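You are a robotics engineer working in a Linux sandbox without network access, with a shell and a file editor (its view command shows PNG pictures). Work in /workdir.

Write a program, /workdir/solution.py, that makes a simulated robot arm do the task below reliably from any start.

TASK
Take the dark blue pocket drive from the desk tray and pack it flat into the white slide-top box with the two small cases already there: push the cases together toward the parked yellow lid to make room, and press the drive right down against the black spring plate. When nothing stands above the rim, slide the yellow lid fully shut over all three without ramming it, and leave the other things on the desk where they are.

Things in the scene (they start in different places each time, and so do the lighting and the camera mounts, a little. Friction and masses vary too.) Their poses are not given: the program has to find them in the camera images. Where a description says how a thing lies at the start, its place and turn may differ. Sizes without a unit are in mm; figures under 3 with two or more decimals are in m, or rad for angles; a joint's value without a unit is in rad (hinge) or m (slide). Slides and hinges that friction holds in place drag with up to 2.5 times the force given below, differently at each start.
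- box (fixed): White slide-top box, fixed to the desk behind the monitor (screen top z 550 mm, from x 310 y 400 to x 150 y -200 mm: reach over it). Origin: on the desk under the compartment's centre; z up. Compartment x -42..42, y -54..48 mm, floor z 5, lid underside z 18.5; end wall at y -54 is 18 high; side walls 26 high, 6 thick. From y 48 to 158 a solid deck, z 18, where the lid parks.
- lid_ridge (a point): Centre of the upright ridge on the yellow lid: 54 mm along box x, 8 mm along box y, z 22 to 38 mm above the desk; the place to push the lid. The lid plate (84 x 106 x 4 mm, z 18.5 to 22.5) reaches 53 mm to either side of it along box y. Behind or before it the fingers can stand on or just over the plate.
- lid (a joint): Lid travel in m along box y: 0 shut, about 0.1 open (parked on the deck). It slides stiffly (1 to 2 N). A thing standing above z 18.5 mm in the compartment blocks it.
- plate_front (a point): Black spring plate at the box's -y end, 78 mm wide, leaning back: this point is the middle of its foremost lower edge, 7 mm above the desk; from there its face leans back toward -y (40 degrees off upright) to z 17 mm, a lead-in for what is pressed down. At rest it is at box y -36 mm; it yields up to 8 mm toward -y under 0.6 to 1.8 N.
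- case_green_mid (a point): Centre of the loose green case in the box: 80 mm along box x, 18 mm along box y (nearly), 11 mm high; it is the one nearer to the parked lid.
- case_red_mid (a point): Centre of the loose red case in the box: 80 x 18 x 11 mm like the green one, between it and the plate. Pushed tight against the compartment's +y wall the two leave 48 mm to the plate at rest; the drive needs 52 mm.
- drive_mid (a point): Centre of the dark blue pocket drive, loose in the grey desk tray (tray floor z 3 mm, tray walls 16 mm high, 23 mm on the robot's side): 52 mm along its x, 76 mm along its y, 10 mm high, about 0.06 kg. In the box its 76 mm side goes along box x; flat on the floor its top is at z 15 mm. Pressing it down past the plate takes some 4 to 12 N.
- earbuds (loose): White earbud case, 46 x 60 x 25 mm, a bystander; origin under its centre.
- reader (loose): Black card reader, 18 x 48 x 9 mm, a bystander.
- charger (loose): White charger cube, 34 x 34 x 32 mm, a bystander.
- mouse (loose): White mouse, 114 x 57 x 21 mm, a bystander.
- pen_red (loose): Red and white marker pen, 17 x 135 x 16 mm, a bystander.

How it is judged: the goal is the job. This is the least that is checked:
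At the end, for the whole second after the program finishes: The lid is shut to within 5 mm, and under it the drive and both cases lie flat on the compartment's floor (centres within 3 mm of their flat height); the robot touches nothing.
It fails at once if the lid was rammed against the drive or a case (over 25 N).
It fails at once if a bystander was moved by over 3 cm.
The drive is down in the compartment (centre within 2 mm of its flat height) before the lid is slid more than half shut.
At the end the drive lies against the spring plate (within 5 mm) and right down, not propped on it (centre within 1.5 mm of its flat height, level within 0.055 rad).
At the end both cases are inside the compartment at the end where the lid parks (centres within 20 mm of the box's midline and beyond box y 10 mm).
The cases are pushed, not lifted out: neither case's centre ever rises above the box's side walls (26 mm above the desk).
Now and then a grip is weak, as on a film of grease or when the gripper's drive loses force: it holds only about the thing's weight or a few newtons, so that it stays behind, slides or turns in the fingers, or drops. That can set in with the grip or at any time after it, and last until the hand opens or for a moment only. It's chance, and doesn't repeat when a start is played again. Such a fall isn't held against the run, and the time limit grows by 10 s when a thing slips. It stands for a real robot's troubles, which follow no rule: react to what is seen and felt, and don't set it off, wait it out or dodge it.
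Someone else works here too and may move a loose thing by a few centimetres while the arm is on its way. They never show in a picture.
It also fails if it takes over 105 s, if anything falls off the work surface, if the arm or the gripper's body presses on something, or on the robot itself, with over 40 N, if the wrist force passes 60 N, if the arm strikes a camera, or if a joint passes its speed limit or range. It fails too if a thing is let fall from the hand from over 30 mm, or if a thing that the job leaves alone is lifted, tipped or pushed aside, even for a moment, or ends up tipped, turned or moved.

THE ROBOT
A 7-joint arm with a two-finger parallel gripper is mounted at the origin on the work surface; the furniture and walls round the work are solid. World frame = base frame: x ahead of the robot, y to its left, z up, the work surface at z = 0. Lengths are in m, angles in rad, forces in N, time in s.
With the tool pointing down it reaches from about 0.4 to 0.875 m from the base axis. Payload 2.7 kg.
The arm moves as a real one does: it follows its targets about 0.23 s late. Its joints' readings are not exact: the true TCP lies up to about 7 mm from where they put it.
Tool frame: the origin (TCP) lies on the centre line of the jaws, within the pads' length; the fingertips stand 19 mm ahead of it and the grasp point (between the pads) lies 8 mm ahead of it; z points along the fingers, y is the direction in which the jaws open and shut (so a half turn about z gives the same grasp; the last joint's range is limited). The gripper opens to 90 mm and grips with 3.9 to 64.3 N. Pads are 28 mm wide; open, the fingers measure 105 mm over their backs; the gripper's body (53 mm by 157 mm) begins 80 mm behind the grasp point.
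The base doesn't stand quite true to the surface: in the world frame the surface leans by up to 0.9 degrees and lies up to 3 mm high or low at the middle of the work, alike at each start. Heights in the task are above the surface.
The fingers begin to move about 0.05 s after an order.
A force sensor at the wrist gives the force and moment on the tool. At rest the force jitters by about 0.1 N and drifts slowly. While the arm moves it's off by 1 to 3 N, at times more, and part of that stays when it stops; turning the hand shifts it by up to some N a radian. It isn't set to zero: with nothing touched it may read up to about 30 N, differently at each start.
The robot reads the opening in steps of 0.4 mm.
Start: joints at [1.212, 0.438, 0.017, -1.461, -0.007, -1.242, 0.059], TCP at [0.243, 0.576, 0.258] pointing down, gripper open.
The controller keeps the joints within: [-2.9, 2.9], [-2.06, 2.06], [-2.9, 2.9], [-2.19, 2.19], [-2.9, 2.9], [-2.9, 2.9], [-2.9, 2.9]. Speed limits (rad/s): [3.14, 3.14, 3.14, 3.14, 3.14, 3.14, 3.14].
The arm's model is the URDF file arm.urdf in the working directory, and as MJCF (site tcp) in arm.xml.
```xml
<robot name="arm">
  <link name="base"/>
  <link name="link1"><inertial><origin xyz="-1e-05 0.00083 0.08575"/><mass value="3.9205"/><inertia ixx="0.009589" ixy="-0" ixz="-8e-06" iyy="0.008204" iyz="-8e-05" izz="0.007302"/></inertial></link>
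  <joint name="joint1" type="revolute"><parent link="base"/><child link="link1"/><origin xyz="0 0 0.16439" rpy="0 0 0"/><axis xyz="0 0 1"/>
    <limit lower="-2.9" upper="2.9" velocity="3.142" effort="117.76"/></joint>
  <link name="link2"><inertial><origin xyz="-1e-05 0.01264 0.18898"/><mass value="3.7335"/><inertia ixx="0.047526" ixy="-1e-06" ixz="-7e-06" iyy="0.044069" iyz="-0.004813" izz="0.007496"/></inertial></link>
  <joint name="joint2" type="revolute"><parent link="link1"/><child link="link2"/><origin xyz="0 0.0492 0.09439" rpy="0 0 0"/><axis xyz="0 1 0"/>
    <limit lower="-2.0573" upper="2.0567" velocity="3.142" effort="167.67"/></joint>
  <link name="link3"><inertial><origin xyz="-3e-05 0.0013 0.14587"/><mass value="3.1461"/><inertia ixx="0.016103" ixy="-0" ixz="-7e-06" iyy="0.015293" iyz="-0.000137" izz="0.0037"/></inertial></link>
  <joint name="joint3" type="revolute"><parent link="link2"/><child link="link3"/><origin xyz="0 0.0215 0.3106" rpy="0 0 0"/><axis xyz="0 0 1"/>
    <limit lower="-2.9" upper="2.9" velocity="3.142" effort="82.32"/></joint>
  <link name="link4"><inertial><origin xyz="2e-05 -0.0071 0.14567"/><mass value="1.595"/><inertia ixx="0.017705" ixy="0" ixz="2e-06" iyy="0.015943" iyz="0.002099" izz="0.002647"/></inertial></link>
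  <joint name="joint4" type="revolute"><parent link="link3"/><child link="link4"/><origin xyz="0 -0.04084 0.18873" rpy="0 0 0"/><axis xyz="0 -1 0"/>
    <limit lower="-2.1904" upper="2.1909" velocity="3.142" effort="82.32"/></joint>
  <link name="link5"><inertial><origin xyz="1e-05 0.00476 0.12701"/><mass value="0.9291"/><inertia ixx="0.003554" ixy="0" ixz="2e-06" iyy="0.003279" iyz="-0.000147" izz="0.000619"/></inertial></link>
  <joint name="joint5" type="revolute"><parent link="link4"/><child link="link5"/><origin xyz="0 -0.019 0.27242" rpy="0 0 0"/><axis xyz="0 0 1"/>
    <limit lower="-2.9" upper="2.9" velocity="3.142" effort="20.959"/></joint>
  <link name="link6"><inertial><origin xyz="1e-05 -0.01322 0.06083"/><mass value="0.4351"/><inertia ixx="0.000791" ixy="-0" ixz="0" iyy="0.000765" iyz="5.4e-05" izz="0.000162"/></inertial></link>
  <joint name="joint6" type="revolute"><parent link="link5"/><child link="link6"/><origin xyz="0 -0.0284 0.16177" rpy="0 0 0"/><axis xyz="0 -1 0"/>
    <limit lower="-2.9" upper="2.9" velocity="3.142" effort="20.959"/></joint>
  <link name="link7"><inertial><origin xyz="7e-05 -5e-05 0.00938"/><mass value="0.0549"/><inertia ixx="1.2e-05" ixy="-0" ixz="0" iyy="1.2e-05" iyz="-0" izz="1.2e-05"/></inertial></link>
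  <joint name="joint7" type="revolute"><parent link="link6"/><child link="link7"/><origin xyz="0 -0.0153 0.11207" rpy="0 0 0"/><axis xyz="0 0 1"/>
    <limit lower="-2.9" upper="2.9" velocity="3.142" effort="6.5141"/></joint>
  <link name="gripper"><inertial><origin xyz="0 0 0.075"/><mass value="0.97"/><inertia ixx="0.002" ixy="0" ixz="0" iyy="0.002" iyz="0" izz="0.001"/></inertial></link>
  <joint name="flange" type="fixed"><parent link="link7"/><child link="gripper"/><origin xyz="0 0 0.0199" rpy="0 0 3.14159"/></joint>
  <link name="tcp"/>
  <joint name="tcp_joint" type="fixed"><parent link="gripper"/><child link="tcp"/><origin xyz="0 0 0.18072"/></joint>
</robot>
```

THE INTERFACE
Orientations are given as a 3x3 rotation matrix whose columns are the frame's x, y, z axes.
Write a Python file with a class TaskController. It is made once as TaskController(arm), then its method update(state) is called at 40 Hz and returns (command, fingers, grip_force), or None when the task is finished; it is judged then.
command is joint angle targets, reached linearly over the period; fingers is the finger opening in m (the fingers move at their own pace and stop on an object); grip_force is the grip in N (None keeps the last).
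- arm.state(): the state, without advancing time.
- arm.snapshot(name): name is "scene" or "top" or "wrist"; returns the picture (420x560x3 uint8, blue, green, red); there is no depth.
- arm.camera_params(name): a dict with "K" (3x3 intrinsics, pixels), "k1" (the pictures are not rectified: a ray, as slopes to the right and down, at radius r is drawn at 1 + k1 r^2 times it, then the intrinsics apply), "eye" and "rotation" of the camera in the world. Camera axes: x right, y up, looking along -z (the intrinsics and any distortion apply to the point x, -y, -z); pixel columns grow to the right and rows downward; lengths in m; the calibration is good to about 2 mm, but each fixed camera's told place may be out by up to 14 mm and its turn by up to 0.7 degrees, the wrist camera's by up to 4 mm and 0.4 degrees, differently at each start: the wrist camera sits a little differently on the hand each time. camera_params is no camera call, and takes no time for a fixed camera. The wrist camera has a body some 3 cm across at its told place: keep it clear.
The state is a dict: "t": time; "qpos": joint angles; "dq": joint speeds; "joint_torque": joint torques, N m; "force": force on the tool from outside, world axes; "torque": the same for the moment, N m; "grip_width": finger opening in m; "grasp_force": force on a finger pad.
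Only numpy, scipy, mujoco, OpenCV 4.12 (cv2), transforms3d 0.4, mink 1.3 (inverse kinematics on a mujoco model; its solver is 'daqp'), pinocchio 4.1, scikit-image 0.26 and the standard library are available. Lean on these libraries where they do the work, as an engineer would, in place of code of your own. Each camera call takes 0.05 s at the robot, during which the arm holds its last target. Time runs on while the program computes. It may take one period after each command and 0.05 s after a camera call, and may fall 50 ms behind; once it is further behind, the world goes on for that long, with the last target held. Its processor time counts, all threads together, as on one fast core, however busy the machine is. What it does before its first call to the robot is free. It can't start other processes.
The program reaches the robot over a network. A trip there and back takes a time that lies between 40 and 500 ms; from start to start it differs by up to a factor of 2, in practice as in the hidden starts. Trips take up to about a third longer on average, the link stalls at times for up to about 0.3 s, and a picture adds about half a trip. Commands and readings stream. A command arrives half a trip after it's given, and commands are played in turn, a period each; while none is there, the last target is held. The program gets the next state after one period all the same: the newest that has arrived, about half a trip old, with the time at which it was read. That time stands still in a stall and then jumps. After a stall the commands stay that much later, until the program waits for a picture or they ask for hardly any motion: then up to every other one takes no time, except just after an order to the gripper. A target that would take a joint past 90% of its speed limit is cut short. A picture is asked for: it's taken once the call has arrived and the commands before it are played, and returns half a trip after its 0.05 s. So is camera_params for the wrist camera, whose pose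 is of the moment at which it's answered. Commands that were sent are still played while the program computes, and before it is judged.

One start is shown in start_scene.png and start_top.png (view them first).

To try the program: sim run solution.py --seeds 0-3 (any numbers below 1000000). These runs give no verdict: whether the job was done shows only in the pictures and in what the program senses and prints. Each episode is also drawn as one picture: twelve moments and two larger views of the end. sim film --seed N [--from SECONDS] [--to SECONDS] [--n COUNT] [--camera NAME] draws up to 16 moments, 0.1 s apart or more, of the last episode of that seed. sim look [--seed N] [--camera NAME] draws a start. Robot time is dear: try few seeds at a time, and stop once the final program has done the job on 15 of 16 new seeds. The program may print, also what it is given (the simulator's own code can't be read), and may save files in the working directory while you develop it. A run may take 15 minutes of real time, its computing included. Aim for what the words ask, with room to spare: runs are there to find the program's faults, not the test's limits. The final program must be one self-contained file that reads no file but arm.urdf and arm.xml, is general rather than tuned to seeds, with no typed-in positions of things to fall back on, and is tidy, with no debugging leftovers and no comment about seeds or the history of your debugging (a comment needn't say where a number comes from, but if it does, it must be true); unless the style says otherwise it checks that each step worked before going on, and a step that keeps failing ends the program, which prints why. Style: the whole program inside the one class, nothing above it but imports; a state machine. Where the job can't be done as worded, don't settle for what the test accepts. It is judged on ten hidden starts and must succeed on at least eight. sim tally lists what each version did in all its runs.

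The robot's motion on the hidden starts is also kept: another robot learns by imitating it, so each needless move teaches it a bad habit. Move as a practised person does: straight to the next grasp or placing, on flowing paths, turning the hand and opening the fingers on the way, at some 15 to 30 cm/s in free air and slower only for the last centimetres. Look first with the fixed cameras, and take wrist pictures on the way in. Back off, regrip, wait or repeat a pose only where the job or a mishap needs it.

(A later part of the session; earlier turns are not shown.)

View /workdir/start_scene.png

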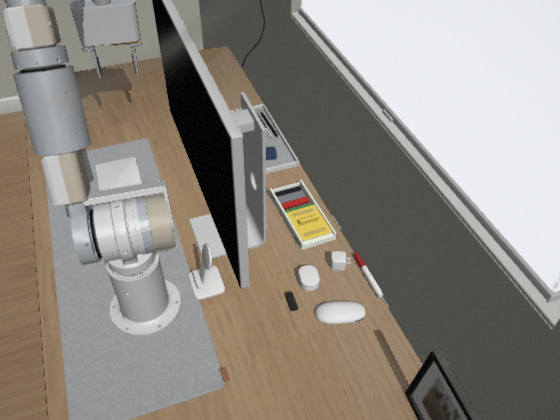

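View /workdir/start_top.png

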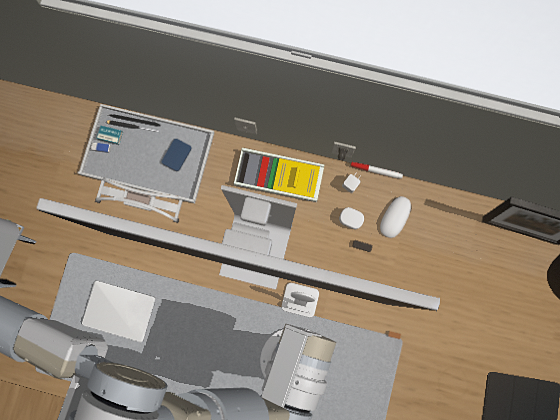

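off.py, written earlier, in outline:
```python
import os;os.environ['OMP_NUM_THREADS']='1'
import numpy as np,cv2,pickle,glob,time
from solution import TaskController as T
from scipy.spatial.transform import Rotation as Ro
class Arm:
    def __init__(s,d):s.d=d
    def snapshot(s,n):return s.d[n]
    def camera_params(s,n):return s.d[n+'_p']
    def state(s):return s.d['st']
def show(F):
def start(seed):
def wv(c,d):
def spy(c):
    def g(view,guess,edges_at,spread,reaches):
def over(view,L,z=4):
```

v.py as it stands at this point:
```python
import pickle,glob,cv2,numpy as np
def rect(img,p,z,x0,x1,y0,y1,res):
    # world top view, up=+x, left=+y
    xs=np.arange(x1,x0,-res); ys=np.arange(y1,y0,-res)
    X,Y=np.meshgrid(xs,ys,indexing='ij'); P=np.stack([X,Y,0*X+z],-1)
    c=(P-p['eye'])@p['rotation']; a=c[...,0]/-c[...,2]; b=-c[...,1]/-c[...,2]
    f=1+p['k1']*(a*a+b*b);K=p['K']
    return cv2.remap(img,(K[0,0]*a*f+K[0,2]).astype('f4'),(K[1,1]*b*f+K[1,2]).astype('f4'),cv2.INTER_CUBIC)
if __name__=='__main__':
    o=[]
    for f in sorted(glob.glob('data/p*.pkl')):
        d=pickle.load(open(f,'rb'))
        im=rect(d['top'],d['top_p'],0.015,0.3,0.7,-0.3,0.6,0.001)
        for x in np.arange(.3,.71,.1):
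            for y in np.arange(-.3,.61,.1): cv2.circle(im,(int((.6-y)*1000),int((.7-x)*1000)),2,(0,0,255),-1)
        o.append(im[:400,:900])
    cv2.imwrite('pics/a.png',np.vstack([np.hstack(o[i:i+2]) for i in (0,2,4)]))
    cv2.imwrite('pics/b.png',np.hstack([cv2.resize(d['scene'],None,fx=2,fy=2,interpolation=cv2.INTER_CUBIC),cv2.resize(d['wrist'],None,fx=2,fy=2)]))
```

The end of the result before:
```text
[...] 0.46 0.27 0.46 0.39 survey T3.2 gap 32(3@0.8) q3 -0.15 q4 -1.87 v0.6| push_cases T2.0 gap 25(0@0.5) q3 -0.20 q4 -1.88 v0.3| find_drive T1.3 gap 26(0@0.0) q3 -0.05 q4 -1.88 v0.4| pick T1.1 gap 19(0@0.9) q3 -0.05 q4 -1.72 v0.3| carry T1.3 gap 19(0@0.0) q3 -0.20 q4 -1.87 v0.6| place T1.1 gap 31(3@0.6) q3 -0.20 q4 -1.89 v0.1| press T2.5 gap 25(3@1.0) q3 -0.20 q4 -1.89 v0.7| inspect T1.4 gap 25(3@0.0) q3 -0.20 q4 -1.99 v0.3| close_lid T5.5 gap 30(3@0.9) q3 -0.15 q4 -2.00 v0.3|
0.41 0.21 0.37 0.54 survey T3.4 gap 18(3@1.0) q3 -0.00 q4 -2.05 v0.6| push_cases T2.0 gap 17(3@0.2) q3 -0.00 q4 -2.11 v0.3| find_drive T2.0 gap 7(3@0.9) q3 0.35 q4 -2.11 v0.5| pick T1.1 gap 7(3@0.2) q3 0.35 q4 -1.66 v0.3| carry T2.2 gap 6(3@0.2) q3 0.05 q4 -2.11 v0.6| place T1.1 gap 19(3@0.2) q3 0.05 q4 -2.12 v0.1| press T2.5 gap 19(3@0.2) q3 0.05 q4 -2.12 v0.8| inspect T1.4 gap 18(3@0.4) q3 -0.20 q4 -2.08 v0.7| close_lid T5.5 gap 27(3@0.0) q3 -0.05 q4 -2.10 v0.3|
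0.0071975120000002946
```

```bash
cd /workdir; sim run dev.py --seeds 5
```

```text
seed 5: ran (36.41 s)
  peaks (forces smoothed over 0.04 s; joint_speed as a share of its limit): {'wrist_N': 38.77, 'joint_speed': 0.28}
  printed:
      4.1 survey->find_box drive 59.9 -300.4 8.0 0.0 0.0 -12.2
      4.6 find_box->push_cases box 453.7 196.5 2.0 0.3 1.2 176.9 lid 91.4 red -0.001997099481671164
    touch 5.0 [(5.1, 6.32, -0.0), (4.88, 6.04, -0.1), (4.65, 5.83, -0.1), (4.43, 5.61, -0.2), (4.2, 5.41, -0.0), (3.98, 5.14, 0.0), (3.75, 4.97, 2.2), (3.53, 4.93, 4.4)]
     12.1 push_cases->find_drive hand 0.1 4.0 9.0 -179.9 -0.0 -180.0 w 0.4 F [ 0.2  5.6 -0.1]
     14.8 find_drive->pick drive 59.1 -312.5 8.9 0.0 -0.0 -11.7
    touch 5.0 [(4.05, 5.28, -0.2), (3.83, 4.99, -0.1), (3.6, 4.79, -0.2), (3.38, 4.59, -0.0), (3.15, 4.34, 0.9), (2.93, 4.31, 2.1), (2.7, 4.26, 3.2), (2.48, 4.22, 4.8)]
     22.7 pick->carry hand 59.1 -312.6 8.5 180.0 2.9 168.3 w 51.5 F [0.1 0.2 0.1]
     25.6 carry->place held 0.6 -0.3 -0.1 180.0 2.1 0.1 red 0.007245847140316765
     27.2 place->press hand 0.1 -16.8 22.2 -173.6 -0.1 -180.0 w 58.1 F [-0.3  0.1  0.9]
     30.1 press->inspect hand -1.5 -19.0 23.5 -179.9 -0.1 -179.9 w 23.9 F [-2.3  2.5 21.8]
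     31.9 inspect->close_lid drive 59.1 -312.5 8.9 0.0 -0.0 -11.7 red 0.007245847140316765
     35.0 close_lid->done lid -0.002
    log 1799215811.575 {}
seed 5 drawn, picture: /workdir/pics/film_8_5.png
1 run
```

```bash
cd /workdir; cat > rv.py <<'E'
from off import *
import sys
def load(tag):
    f=sorted(glob.glob('data/r*.pkl'));f=f[int(tag)] if tag.lstrip('-').isdigit() and len(tag)<4 else [x for x in f if tag in x][0]
    log,views,box,wrist=pickle.load(open(f,'rb'));c=T(None);c.box=box;c.wrist=wrist;return c,log,views
if __name__=='__main__':
    c,log,views=load(sys.argv[1])
    ims=[cv2.resize(v['image'][60:340,60:500],None,fx=1.5,fy=1.5,interpolation=cv2.INTER_CUBIC) for n,v,s in views]
    for im,(n,v,s) in zip(ims,views):cv2.putText(im,f"{n} {s['t']:.1f}",(5,20),0,.7,(0,255,255),2)
    while len(ims)%3:ims.append(0*ims[0])
    cv2.imwrite('pics/a.png',np.vstack([np.hstack(ims[i:i+3]) for i in range(0,len(ims),3)]))
    for a in sys.argv[2:]:
        t0,t1,k=map(float,a.split(':'));L=[l for l in log if t0<=l[3]['t']<=t1];f0=L[0][3]['force']
        for n,q,f,s in L[::int(k)]:
            print(f"{s['t']:.2f} {n}",c.in_box(c.hand(q))[:3,3]*1e3,c.in_box(c.hand(s['qpos']))[:3,3]*1e3,c.box[:3,:3].T@(s['force']-f0),f"{f*1e3:.0f} {s['grip_width']*1e3:.1f} {s['grasp_force']:.1f}")
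E
python rv.py -1 9.8:12.6:4 21.8:23.2:3 26.3:30.5:4 31.9:35:4
```

View /workdir/pics/a.png

```text
9.82 push_cases [ -0.   -18.82  30.15] [  2.51 -16.66  19.99] [0. 0. 0.] 0 0.4 0.0
9.92 push_cases [ -0.   -16.62  31.27] [  1.37 -17.21  24.33] [-0.31 -0.87  0.17] 0 0.4 0.0
10.02 push_cases [  0.   -14.61  29.46] [  0.27 -17.78  27.57] [-0.52 -0.37  0.46] 0 0.4 0.0
10.12 push_cases [  0.   -14.5   24.61] [ -0.08 -17.79  29.11] [-0.73 -0.64  0.04] 0 0.4 0.0
10.22 push_cases [  0.   -14.5   19.61] [ -0.47 -17.5   30.49] [-0.67 -0.4   0.04] 0 0.4 0.0
10.32 push_cases [  0.   -14.49  14.62] [ -1.66 -16.19  31.36] [-0.24 -0.67  0.23] 0 0.4 0.0
10.43 push_cases [  0.   -13.65  10.45] [ -2.86 -15.71  30.9 ] [-0.38 -0.83  0.15] 0 0.4 0.0
10.53 push_cases [ -0.   -10.06   9.05] [ -3.43 -16.07  28.29] [-0.13 -0.44  0.65] 0 0.4 0.0
10.62 push_cases [-0.   -5.11  9.  ] [ -2.66 -14.95  22.61] [-0.75 -0.63 -0.28] 0 0.4 0.0
10.72 push_cases [-0.   -0.51  9.  ] [ -1.53 -14.18  17.05] [-0.67 -0.82 -0.32] 0 0.4 0.0
10.82 push_cases [-0.    1.93  9.  ] [ -0.68 -12.11  12.67] [-0.58 -1.02 -0.35] 0 0.4 0.0
10.93 push_cases [-0.    2.84  9.  ] [ 0.21 -8.78  9.97] [-0.06 -0.56  0.18] 0 0.4 0.0
11.00 push_cases [-0.    3.64  9.  ] [ 0.94 -5.55  8.2 ] [-0.59 -0.72  0.46] 0 0.4 0.0
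11.10 push_cases [-0.    4.42  9.  ] [ 1.49 -0.93  6.28] [-0.59 -0.83 -0.1 ] 0 0.4 0.1
11.22 push_cases [-0.    4.92  9.  ] [1.34 2.07 6.28] [-0.88 -0.16 -0.36] 0 0.4 0.1
11.32 push_cases [0. 5. 9.] [0.82 2.99 7.2 ] [-0.53 -0.82 -0.21] 0 0.4 0.1
11.41 push_cases [0. 5. 9.] [0.44 3.62 8.  ] [-0.47 -0.7   0.07] 0 0.4 0.1
11.53 push_cases [0. 5. 9.] [0.24 3.93 8.61] [-0.03 -1.65 -0.28] 0 0.4 0.6
11.62 push_cases [0. 5. 9.] [0.16 3.94 8.87] [-0.14 -2.38 -0.09] 0 0.4 0.9
11.72 push_cases [0. 5. 9.] [0.16 3.96 8.97] [ 0.16 -2.88  0.07] 0 0.4 1.2
11.82 push_cases [0. 5. 9.] [0.14 3.98 9.02] [ 0.33 -3.66 -0.07] 0 0.4 1.6
11.92 push_cases [0. 5. 9.] [0.14 4.01 9.01] [ 0.45 -4.05 -0.09] 0 0.4 1.9
12.02 push_cases [0. 5. 9.] [0.1  4.01 9.04] [ 0.53 -4.88 -0.08] 0 0.4 2.2
12.11 find_drive [0. 5. 9.] [0.12 4.02 9.04] [ 0.61 -5.59 -0.07] 0 0.4 2.5
12.21 find_drive [0.   4.98 9.12] [0.12 4.01 9.03] [ 0.72 -5.63 -0.2 ] 0 0.4 2.6
12.32 find_drive [ 0.    4.65 10.65] [0.11 4.03 9.03] [ 0.83 -5.72 -0.14] 0 0.4 2.6
12.43 find_drive [ 0.    3.5  15.62] [0.14 4.03 9.02] [ 0.78 -5.79 -0.1 ] 0 0.4 2.6
12.51 find_drive [ 0.    0.01 25.33] [0.13 4.04 9.03] [ 0.98 -5.63 -0.11] 0 0.4 2.6
21.82 pick [  59.09 -312.53    8.53] [  60.49 -312.44   21.38] [0. 0. 0.] 64 64.0 0.0
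21.89 pick [  59.09 -312.53    8.43] [  58.63 -311.19   17.58] [0.85 0.2  0.14] 64 64.0 0.0
21.96 pick [  59.09 -312.53    8.43] [  57.57 -310.61   14.86] [0.47 0.74 0.06] 64 64.0 0.0
22.03 pick [  59.09 -312.53    8.43] [  57.4  -310.67   12.44] [0.82 0.99 0.18] 64 64.0 0.0
22.08 pick [  59.09 -312.53    8.43] [  57.64 -310.94   11.17] [ 0.71  0.33 -0.57] 64 64.0 0.0
22.18 pick [  59.09 -312.53    8.43] [  58.28 -311.55    9.58] [ 0.62  0.28 -0.04] 64 64.0 0.0
22.26 pick [  59.09 -312.53    8.43] [  58.66 -311.96    9.06] [0.93 0.28 0.14] 64 64.0 0.0
22.33 pick [  59.09 -312.53    8.43] [  58.89 -312.27    8.8 ] [ 1.03  0.27 -0.07] 64 64.0 0.0
22.41 pick [  59.09 -312.53    8.43] [  59.   -312.44    8.71] [0.77 0.47 0.09] 40 64.0 0.0
22.49 pick [  59.09 -312.53    8.43] [  59.06 -312.53    8.64] [0.9  0.51 0.11] 40 64.0 0.0
22.55 pick [  59.09 -312.53    8.43] [  59.1  -312.59    8.61] [ 0.91  0.61 -0.07] 40 64.0 0.0
22.63 pick [  59.09 -312.53    8.43] [  59.11 -312.58    8.55] [ 0.79  0.63 -0.04] 40 58.1 0.0
22.72 carry [  59.09 -312.53    8.43] [  59.11 -312.57    8.51] [0.92 0.56 0.16] 40 51.5 30.0
22.79 carry [  59.09 -312.53    8.48] [  59.12 -312.56    8.51] [0.85 0.63 0.26] 40 51.5 30.0
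22.85 carry [  59.07 -312.53    9.3 ] [  59.11 -312.55    8.51] [0.91 0.58 0.33] 40 51.5 30.0
22.92 carry [  59.01 -312.51   12.29] [  59.11 -312.56    8.52] [0.86 0.5  0.35] 40 51.5 30.0
23.01 carry [  58.88 -312.48   18.46] [  59.1  -312.56    8.5 ] [0.85 0.53 0.21] 40 51.5 30.0
23.02 carry [  58.67 -312.35   27.55] [  59.12 -312.59    8.52] [0.79 0.59 0.21] 40 51.5 30.0
23.15 carry [  58.22 -311.07   37.55] [  59.1  -312.58    8.52] [0.87 0.64 0.28] 40 51.5 30.0
26.31 place [  0.6  -16.5   26.55] [ -0.74 -17.29  44.12] [0. 0. 0.] 40 51.5 30.0
26.43 place [  0.6  -16.5   24.45] [  0.   -16.87  37.42] [-0.42  0.15 -1.  ] 40 51.5 30.0
26.52 place [  0.6 -16.5  22.4] [  0.44 -16.55  32.68] [-0.04 -0.11 -0.68] 40 51.5 30.0
26.62 place [  0.6 -16.5  21.1] [  0.57 -16.47  29.56] [ 0.06  0.11 -0.51] 40 51.5 30.0
26.73 place [  0.6  -16.5   20.89] [  0.55 -16.45  26.76] [ 0.18  0.75 -0.13] 40 51.5 30.0
26.82 place [  0.6  -16.5   20.88] [  0.49 -16.54  24.63] [0.2  0.45 4.08] 40 51.5 30.0
26.92 place [  0.33 -16.68  23.71] [  0.29 -16.72  23.57] [ 0.56  0.36 11.02] 60 51.5 30.0
27.02 place [  0.33 -16.68  23.71] [  0.09 -16.84  22.89] [ 0.02  0.73 11.55] 60 51.5 30.1
27.11 place [  0.33 -16.68  23.71] [ -0.05 -16.93  22.59] [-0.26 -0.01  1.33] 60 51.9 1.2
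27.20 press [  0.33 -16.68  23.71] [  0.06 -16.81  22.19] [0.11 0.08 0.83] 60 58.1 0.1
27.32 press [  0.32 -16.67  24.01] [  0.05 -16.79  22.18] [0.03 0.25 0.54] 60 60.0 0.1
27.43 press [  0.24 -16.5   27.  ] [  0.04 -16.8   22.19] [-0.16  0.2   0.63] 60 60.0 0.1
27.51 press [  0.1  -16.2   32.43] [  0.05 -16.78  22.17] [-0.03  0.31  0.69] 60 60.0 0.1
27.61 press [  0.01 -16.02  35.62] [  0.68 -16.25  22.18] [0.01 0.35 0.61] 60 60.0 0.0
27.73 press [ -0. -16.  36.] [  2.16 -12.33  22.36] [-0.4   0.26  0.79] 60 60.0 0.0
27.82 press [  0. -16.  36.] [  4.2  -10.49  23.91] [ 0.45  0.43 -0.25] 60 60.0 0.0
27.92 press [  0. -16.  36.] [  3.97 -10.81  27.18] [-0.11 -0.88  0.29] 60 60.0 0.0
28.02 press [  0. -16.  36.] [  3.56 -11.2   29.69] [0.14 0.1  1.09] 60 60.0 0.0
28.12 press [  0. -16.  36.] [  2.84 -11.84  31.23] [0.22 0.15 0.51] 60 60.0 0.0
28.22 press [  0. -16.  36.] [  1.74 -13.13  32.88] [ 0.11 -0.16  0.9 ] 60 60.0 0.0
28.32 press [  0. -16.  36.] [  0.88 -14.41  34.41] [-0.16 -0.13  0.64] 60 60.0 0.0
28.40 press [  0. -16.  36.] [  0.56 -15.    35.05] [-0.36 -0.08  0.36] 60 60.0 0.0
28.52 press [  0. -16.  36.] [  0.31 -15.59  35.63] [0.2  0.04 0.49] 24 60.0 0.0
28.60 press [  0. -16.  36.] [  0.23 -15.79  35.78] [ 0.3  -0.04  0.46] 24 60.0 0.0
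28.71 press [  0. -16.  36.] [  0.13 -15.95  35.91] [0.2  0.09 0.56] 24 60.0 0.0
28.82 press [  0. -16.  36.] [  0.08 -15.99  35.96] [ 0.1  -0.02  0.44] 24 51.5 0.0
28.92 press [  0. -16.  36.] [  0.06 -16.02  35.98] [0.11 0.13 0.66] 24 41.2 0.0
29.02 press [  0. -16.  36.] [  0.03 -16.06  36.  ] [ 0.16 -0.05  0.49] 24 29.1 0.0
29.11 press [  0. -16.  36.] [  0.04 -16.03  36.  ] [0.19 0.17 0.4 ] 24 24.7 0.0
29.23 press [  0.   -16.13  35.44] [  0.03 -16.05  35.99] [ 0.16 -0.    0.48] 24 23.9 0.0
29.32 press [  0.   -16.83  32.27] [  0.03 -16.04  36.  ] [0.11 0.03 0.63] 24 23.9 0.0
29.43 press [  0.   -17.7   28.01] [  0.02 -16.05  36.  ] [0.15 0.06 0.49] 24 23.9 0.0
29.52 press [  0.   -17.99  25.39] [  0.01 -16.06  36.02] [0.07 0.02 0.51] 24 23.9 0.0
29.62 press [  0.   -18.    23.57] [  0.08 -16.15  36.  ] [0.2  0.06 0.58] 24 23.9 0.0
29.71 press [  0.   -18.    21.77] [ -0.95 -16.95  34.89] [0.37 0.06 0.6 ] 24 23.9 0.0
29.82 press [  0.   -18.    19.97] [ -1.18 -18.04  30.91] [0.46 0.27 0.4 ] 24 23.9 0.0
29.93 press [  0.   -18.    18.41] [ -1.22 -18.47  27.62] [0.22 0.4  0.85] 24 23.9 0.0
30.02 press [  0.   -18.    17.58] [ -1.36 -18.75  25.18] [-0.01  0.15  0.61] 24 23.9 0.0
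30.12 inspect [ -1.52 -18.98  23.52] [ -1.52 -18.98  23.52] [ 2.68 -1.48 22.31] 24 23.9 10.8
30.22 inspect [ -1.51 -18.94  23.74] [ -1.72 -19.02  23.33] [ 4.83 -2.45 31.28] 24 23.9 15.1
30.32 inspect [ -1.35 -18.43  26.42] [ -2.08 -19.35  23.11] [ 6.07 -2.84 39.47] 24 23.9 19.1
30.43 inspect [ -0.94 -17.08  33.55] [ -2.19 -19.5   23.14] [ 5.11 -2.24 34.67] 24 23.9 16.6
31.96 close_lid [-0.   91.36 55.  ] [ 0.13 90.88 54.96] [0. 0. 0.] 24 23.9 0.0
32.06 close_lid [ 0.   91.36 54.19] [ 0.11 91.03 54.97] [ 0.2  -0.05  0.16] 24 23.9 0.0
32.13 close_lid [ 0.   91.36 49.64] [ 0.07 91.14 54.98] [0.14 0.22 0.07] 24 23.9 0.0
32.23 close_lid [ 0.   91.36 42.75] [ 0.05 91.23 54.99] [ 0.03 -0.2   0.14] 24 23.9 0.0
32.37 close_lid [ 0.   91.35 35.76] [-0.28 91.22 54.83] [ 0.01 -0.16 -0.01] 24 23.9 0.0
32.46 close_lid [ 0.   90.34 29.77] [-1.17 91.12 54.42] [ 0.22 -0.38  0.77] 24 23.9 0.0
32.56 close_lid [-0.   85.52 27.59] [-1.84 91.6  51.21] [ 0.39 -0.27  0.59] 24 23.9 0.0
32.67 close_lid [-0.   78.61 27.5 ] [-1.59 93.05 44.23] [-0.09 -0.22  0.3 ] 24 23.9 0.0
32.77 close_lid [-0.   71.61 27.5 ] [-1.23 94.11 37.37] [-0.27  0.85 -0.88] 24 23.9 0.0
32.85 close_lid [-0.   64.61 27.5 ] [-0.66 91.86 32.77] [ 0.01 -0.07 -1.16] 24 23.9 0.0
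32.97 close_lid [-0.   57.61 27.5 ] [ 0.32 85.48 29.01] [-0.05 -0.2   0.19] 24 23.9 0.0
33.07 close_lid [-0.   50.61 27.5 ] [ 1.03 80.97 27.59] [-0.8   3.1   1.82] 24 23.9 1.3
33.17 close_lid [-0.   43.61 27.5 ] [ 1.89 75.49 26.79] [-1.76  3.25  1.08] 24 23.9 1.4
33.26 close_lid [-0.   36.61 27.5 ] [ 1.91 68.19 26.6 ] [1.41 2.05 2.85] 24 23.9 1.4
33.34 close_lid [-0.   29.61 27.5 ] [ 1.7  61.08 26.5 ] [2.57 2.75 0.99] 24 23.9 1.4
33.47 close_lid [-0.   22.61 27.5 ] [ 1.57 51.78 26.45] [ 3.53  5.09 -0.98] 24 23.9 2.4
33.55 close_lid [ 1.59 50.7  26.52] [ 1.6  50.43 26.36] [ 0.67 20.02  0.44] 24 24.3 9.8
33.65 close_lid [ 1.44 51.07 28.26] [ 1.59 49.84 26.27] [-1.15 31.28  0.93] 24 24.3 15.4
33.73 close_lid [ 0.93 52.38 34.36] [ 1.61 49.49 26.17] [-1.6  35.43  4.38] 24 24.3 17.7
33.87 close_lid [ 0.32 54.43 44.92] [ 1.74 49.6  26.23] [ 0.52 27.89  3.91] 24 24.3 14.0
33.94 close_lid [ 0.03 56.73 58.8 ] [ 1.75 49.96 26.33] [-0.57 22.41  0.25] 24 24.3 11.1
33.94 close_lid [ 0.   58.94 73.38] [ 1.75 49.96 26.33] [-0.57 22.41  0.25] 24 24.3 11.1
34.13 close_lid [ 0.   60.31 82.53] [ 2.4  50.49 29.22] [-1.67 13.1  -9.74] 24 24.3 6.6
34.25 close_lid [ 0.   60.67 84.93] [ 3.55 50.59 35.17] [-1.36  9.08 -6.14] 24 24.3 4.7
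34.33 close_lid [ 0.   60.69 85.  ] [ 3.92 49.73 41.46] [ 0.46  0.57 -0.26] 24 23.9 0.0
34.47 close_lid [ 0.   60.69 85.  ] [ 2.5  51.   58.79] [ 0.78  0.27 -0.12] 24 23.9 0.0
34.56 close_lid [ 0.   60.69 85.  ] [ 1.21 53.01 70.48] [-0.13 -0.62  0.09] 24 23.9 0.0
34.63 close_lid [ 0.   60.69 85.  ] [ 0.32 55.43 77.27] [0.05 0.04 0.42] 24 23.9 0.0
34.76 close_lid [ 0.   60.69 85.  ] [-0.03 58.43 82.57] [-0.17  0.36  0.4 ] 24 23.9 0.0
```

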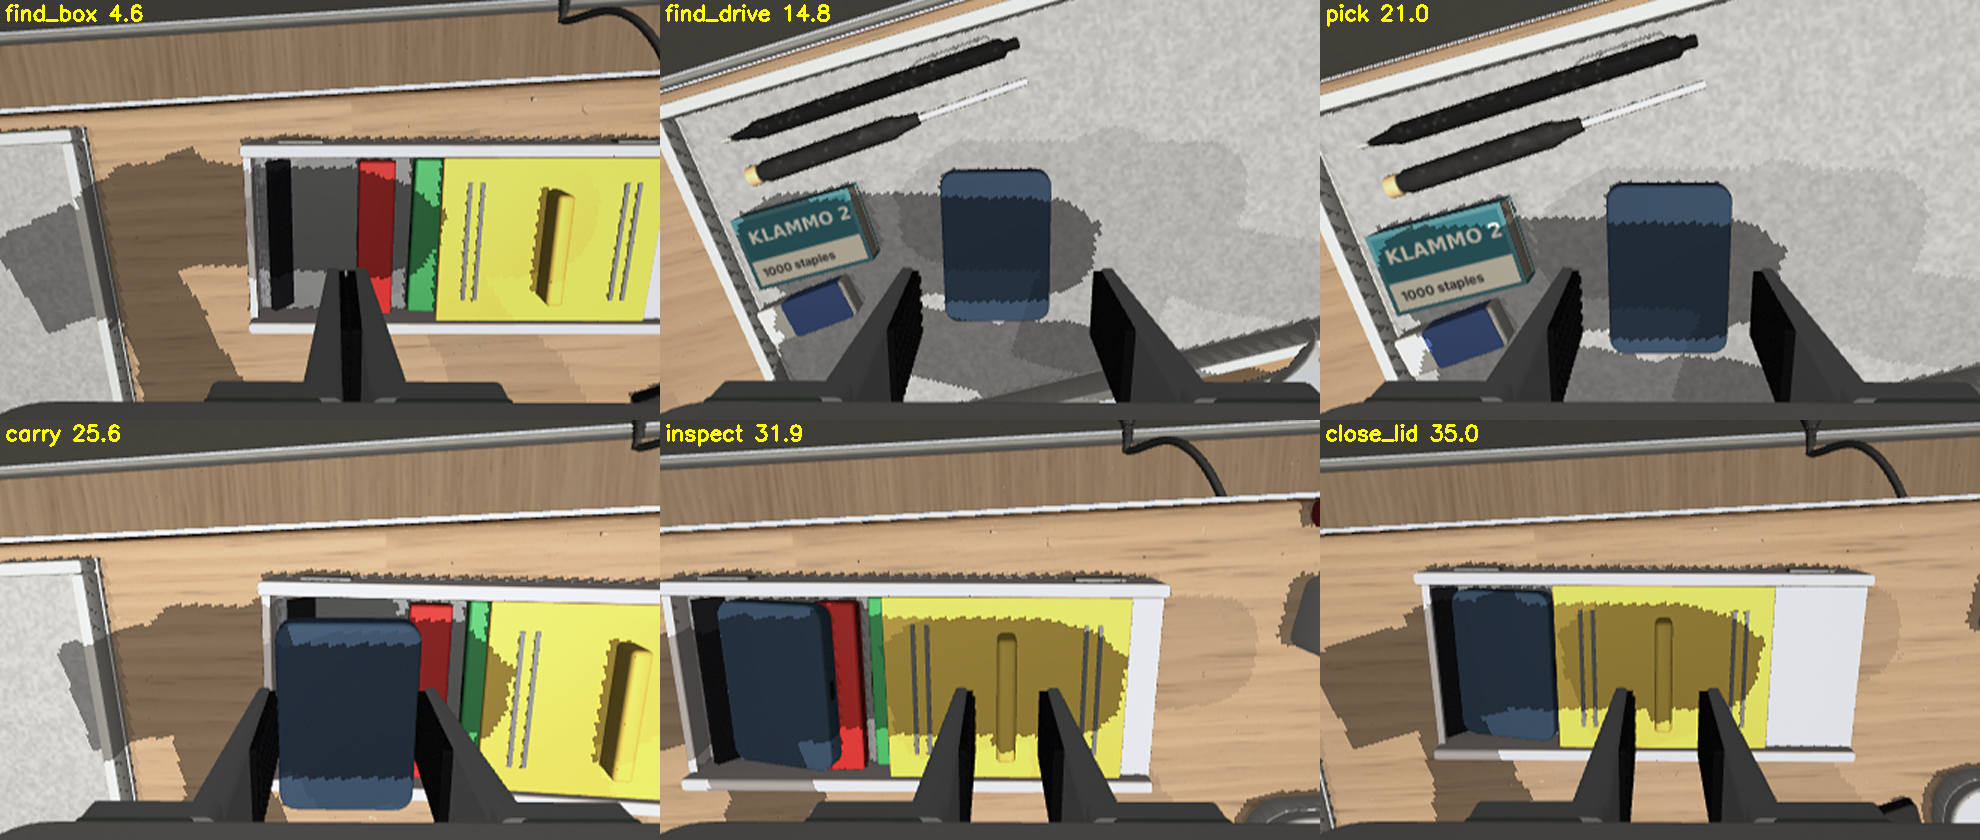

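```bash
cd /workdir; cat > idn.py <<'E'
from rv import *
from scipy.optimize import least_squares
from scipy import signal
c,log,views=load(sys.argv[1])
t=np.array([l[3]['t'] for l in log]);Q=np.array([l[1] for l in log]);M=np.array([l[3]['qpos'] for l in log])
cuts=[0]+[int(np.searchsorted(t,s['t']-1e-6)) for n,v,s in views]+[len(t)]
# command clock: tick count anchored per segment
tc=t.copy()
for a,b in zip(cuts,cuts[1:]):
    if b>a+3:
        k=np.arange(b-a)*.025;tc[a:b]=k+np.percentile(t[a:b]-k,80)
tc=np.maximum.accumulate(tc);g=np.arange(0,t[-1]+1,.005)
def model(x,j):
    u=np.interp(g-x[0],tc,Q[:,j])-Q[0,j]
    b,a=signal.bilinear([1],[x[2]**2,x[1],1],200);return np.interp(t,g,signal.lfilter(b,a,u))+Q[0,j]
W=200*np.ones(7)
im=np.full((7*220,1900,3),255,'u1')
for j in range(7):
    r=least_squares(lambda x:(model(x,j)-M[:,j])*1e3,[.2,.1,.03],loss='soft_l1');print(j,r.x*1e3,(r.x[0]+r.x[1])*1e3,r.fun.std())
    for y,col in ((-r.fun*6,(0,0,255)),((Q[:,j]-M[:,j])*500,(255,0,0))):
        cv2.polylines(im,[np.c_[t/t[-1]*1900,110+220*j-np.clip(y,-110,110)].astype('i4')],0,col,1,cv2.LINE_AA)
    cv2.line(im,(0,110+220*j),(1900,110+220*j),(180,180,180))
cv2.imwrite('pics/a.png',im)
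E
python idn.py -1
```

View /workdir/pics/a.png

```text
0 [275.  147.6  27.2] 422.60317131661753 3.1742635869220486
1 [278.3  169.52  99.84] 447.82218383913687 3.0037824548953758
2 [294.99 133.08  -7.29] 428.0683438773173 2.299252868083228
3 [312.43 136.82  -0.02] 449.2449989249736 3.2605795223273324
4 [215.   207.63 108.36] 422.6233540057997 3.3650509374046678
5 [235.   204.56 109.69] 439.56364443980533 3.574629889319104
6 [215.   187.34  87.43] 402.3352922353059 6.709188585512219
```

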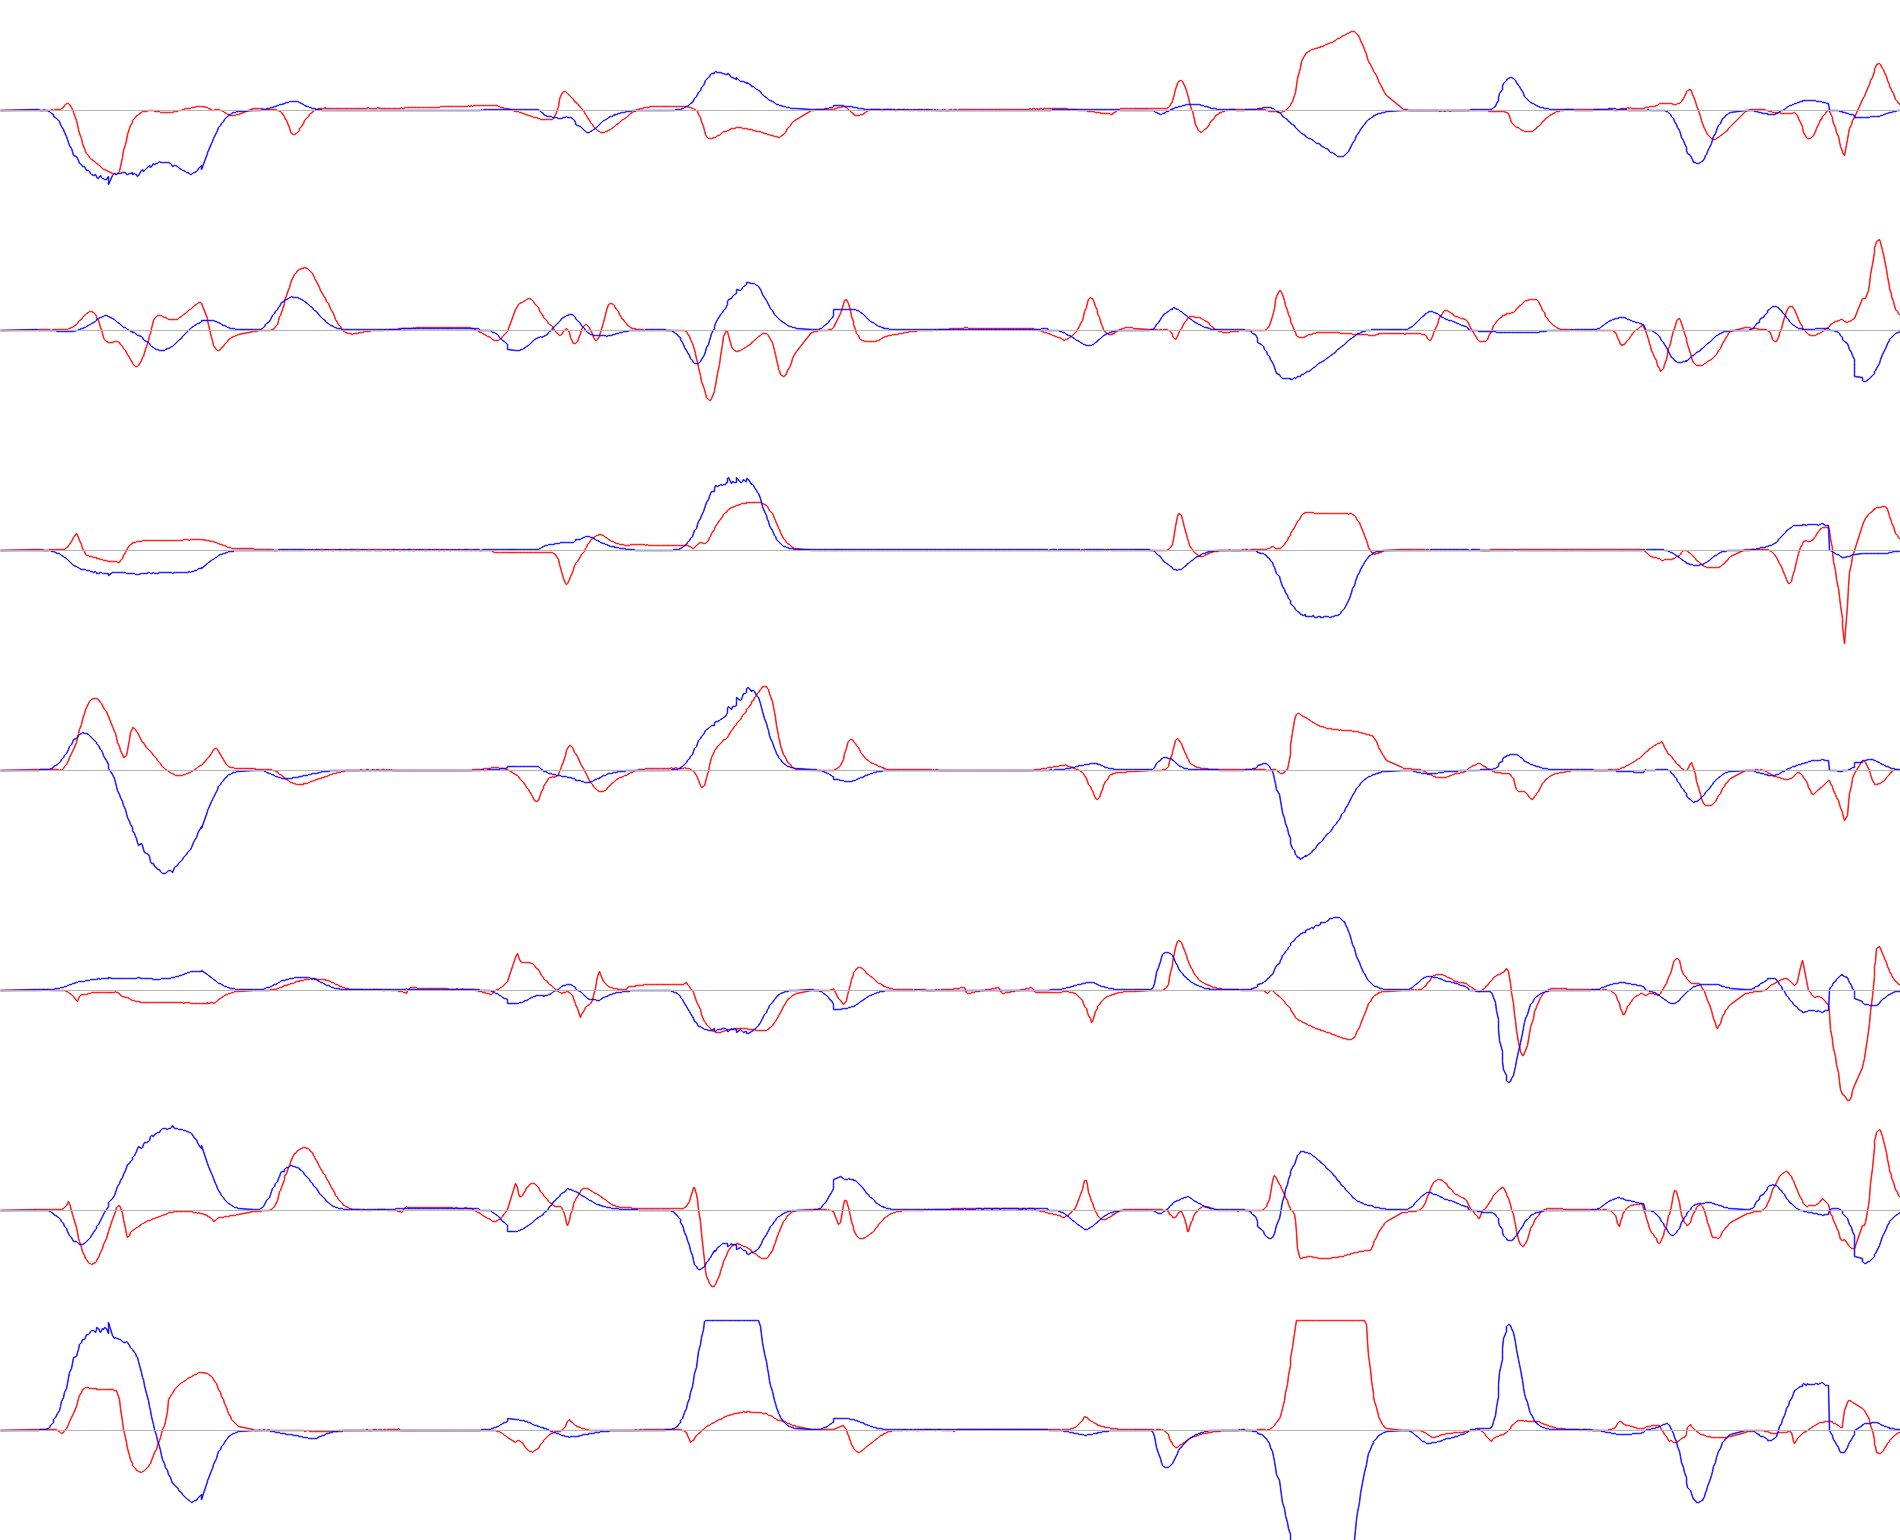

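```bash
cd /workdir; cat > pl.py <<'E'
from rv import *
c,log,views=load(sys.argv[1]);W=[tuple(map(float,a.split(':'))) for a in sys.argv[2:]]
im=np.full((7*220,650*len(W),3),255,'u1')
for w,(t0,t1) in enumerate(W):
    L=[l for l in log if t0<=l[3]['t']<=t1];t=np.array([l[3]['t'] for l in L]);k=np.arange(len(t))*.025;tc=k+np.median(t-k)
    for j in range(7):
        q=np.array([l[1][j] for l in L]);m=np.array([l[3]['qpos'][j] for l in L]);lo=min(q.min(),m.min());hi=max(q.max(),m.max())+1e-3
        for x,y,col in((tc,q,(255,0,0)),(t,m,(0,0,255))):
            cv2.polylines(im,[np.c_[650*w+(x-t0)/(t1-t0)*630,220*j+210-(y-lo)/(hi-lo)*200].astype('i4')],0,col,1,cv2.LINE_AA)
        cv2.putText(im,f'j{j+1} {1e3*(hi-lo):.0f} mrad',(650*w,220*j+100),0,.5,(0,0,0))
    for x in np.arange(t0,t1,.5):cv2.line(im,(int(650*w+(x-t0)/(t1-t0)*630),0),(int(650*w+(x-t0)/(t1-t0)*630),2000),(210,210,210))
cv2.imwrite('pics/a.png',im)
E
python pl.py -1 9:12 25.6:28.6 4.6:7.6
```

View /workdir/pics/a.png

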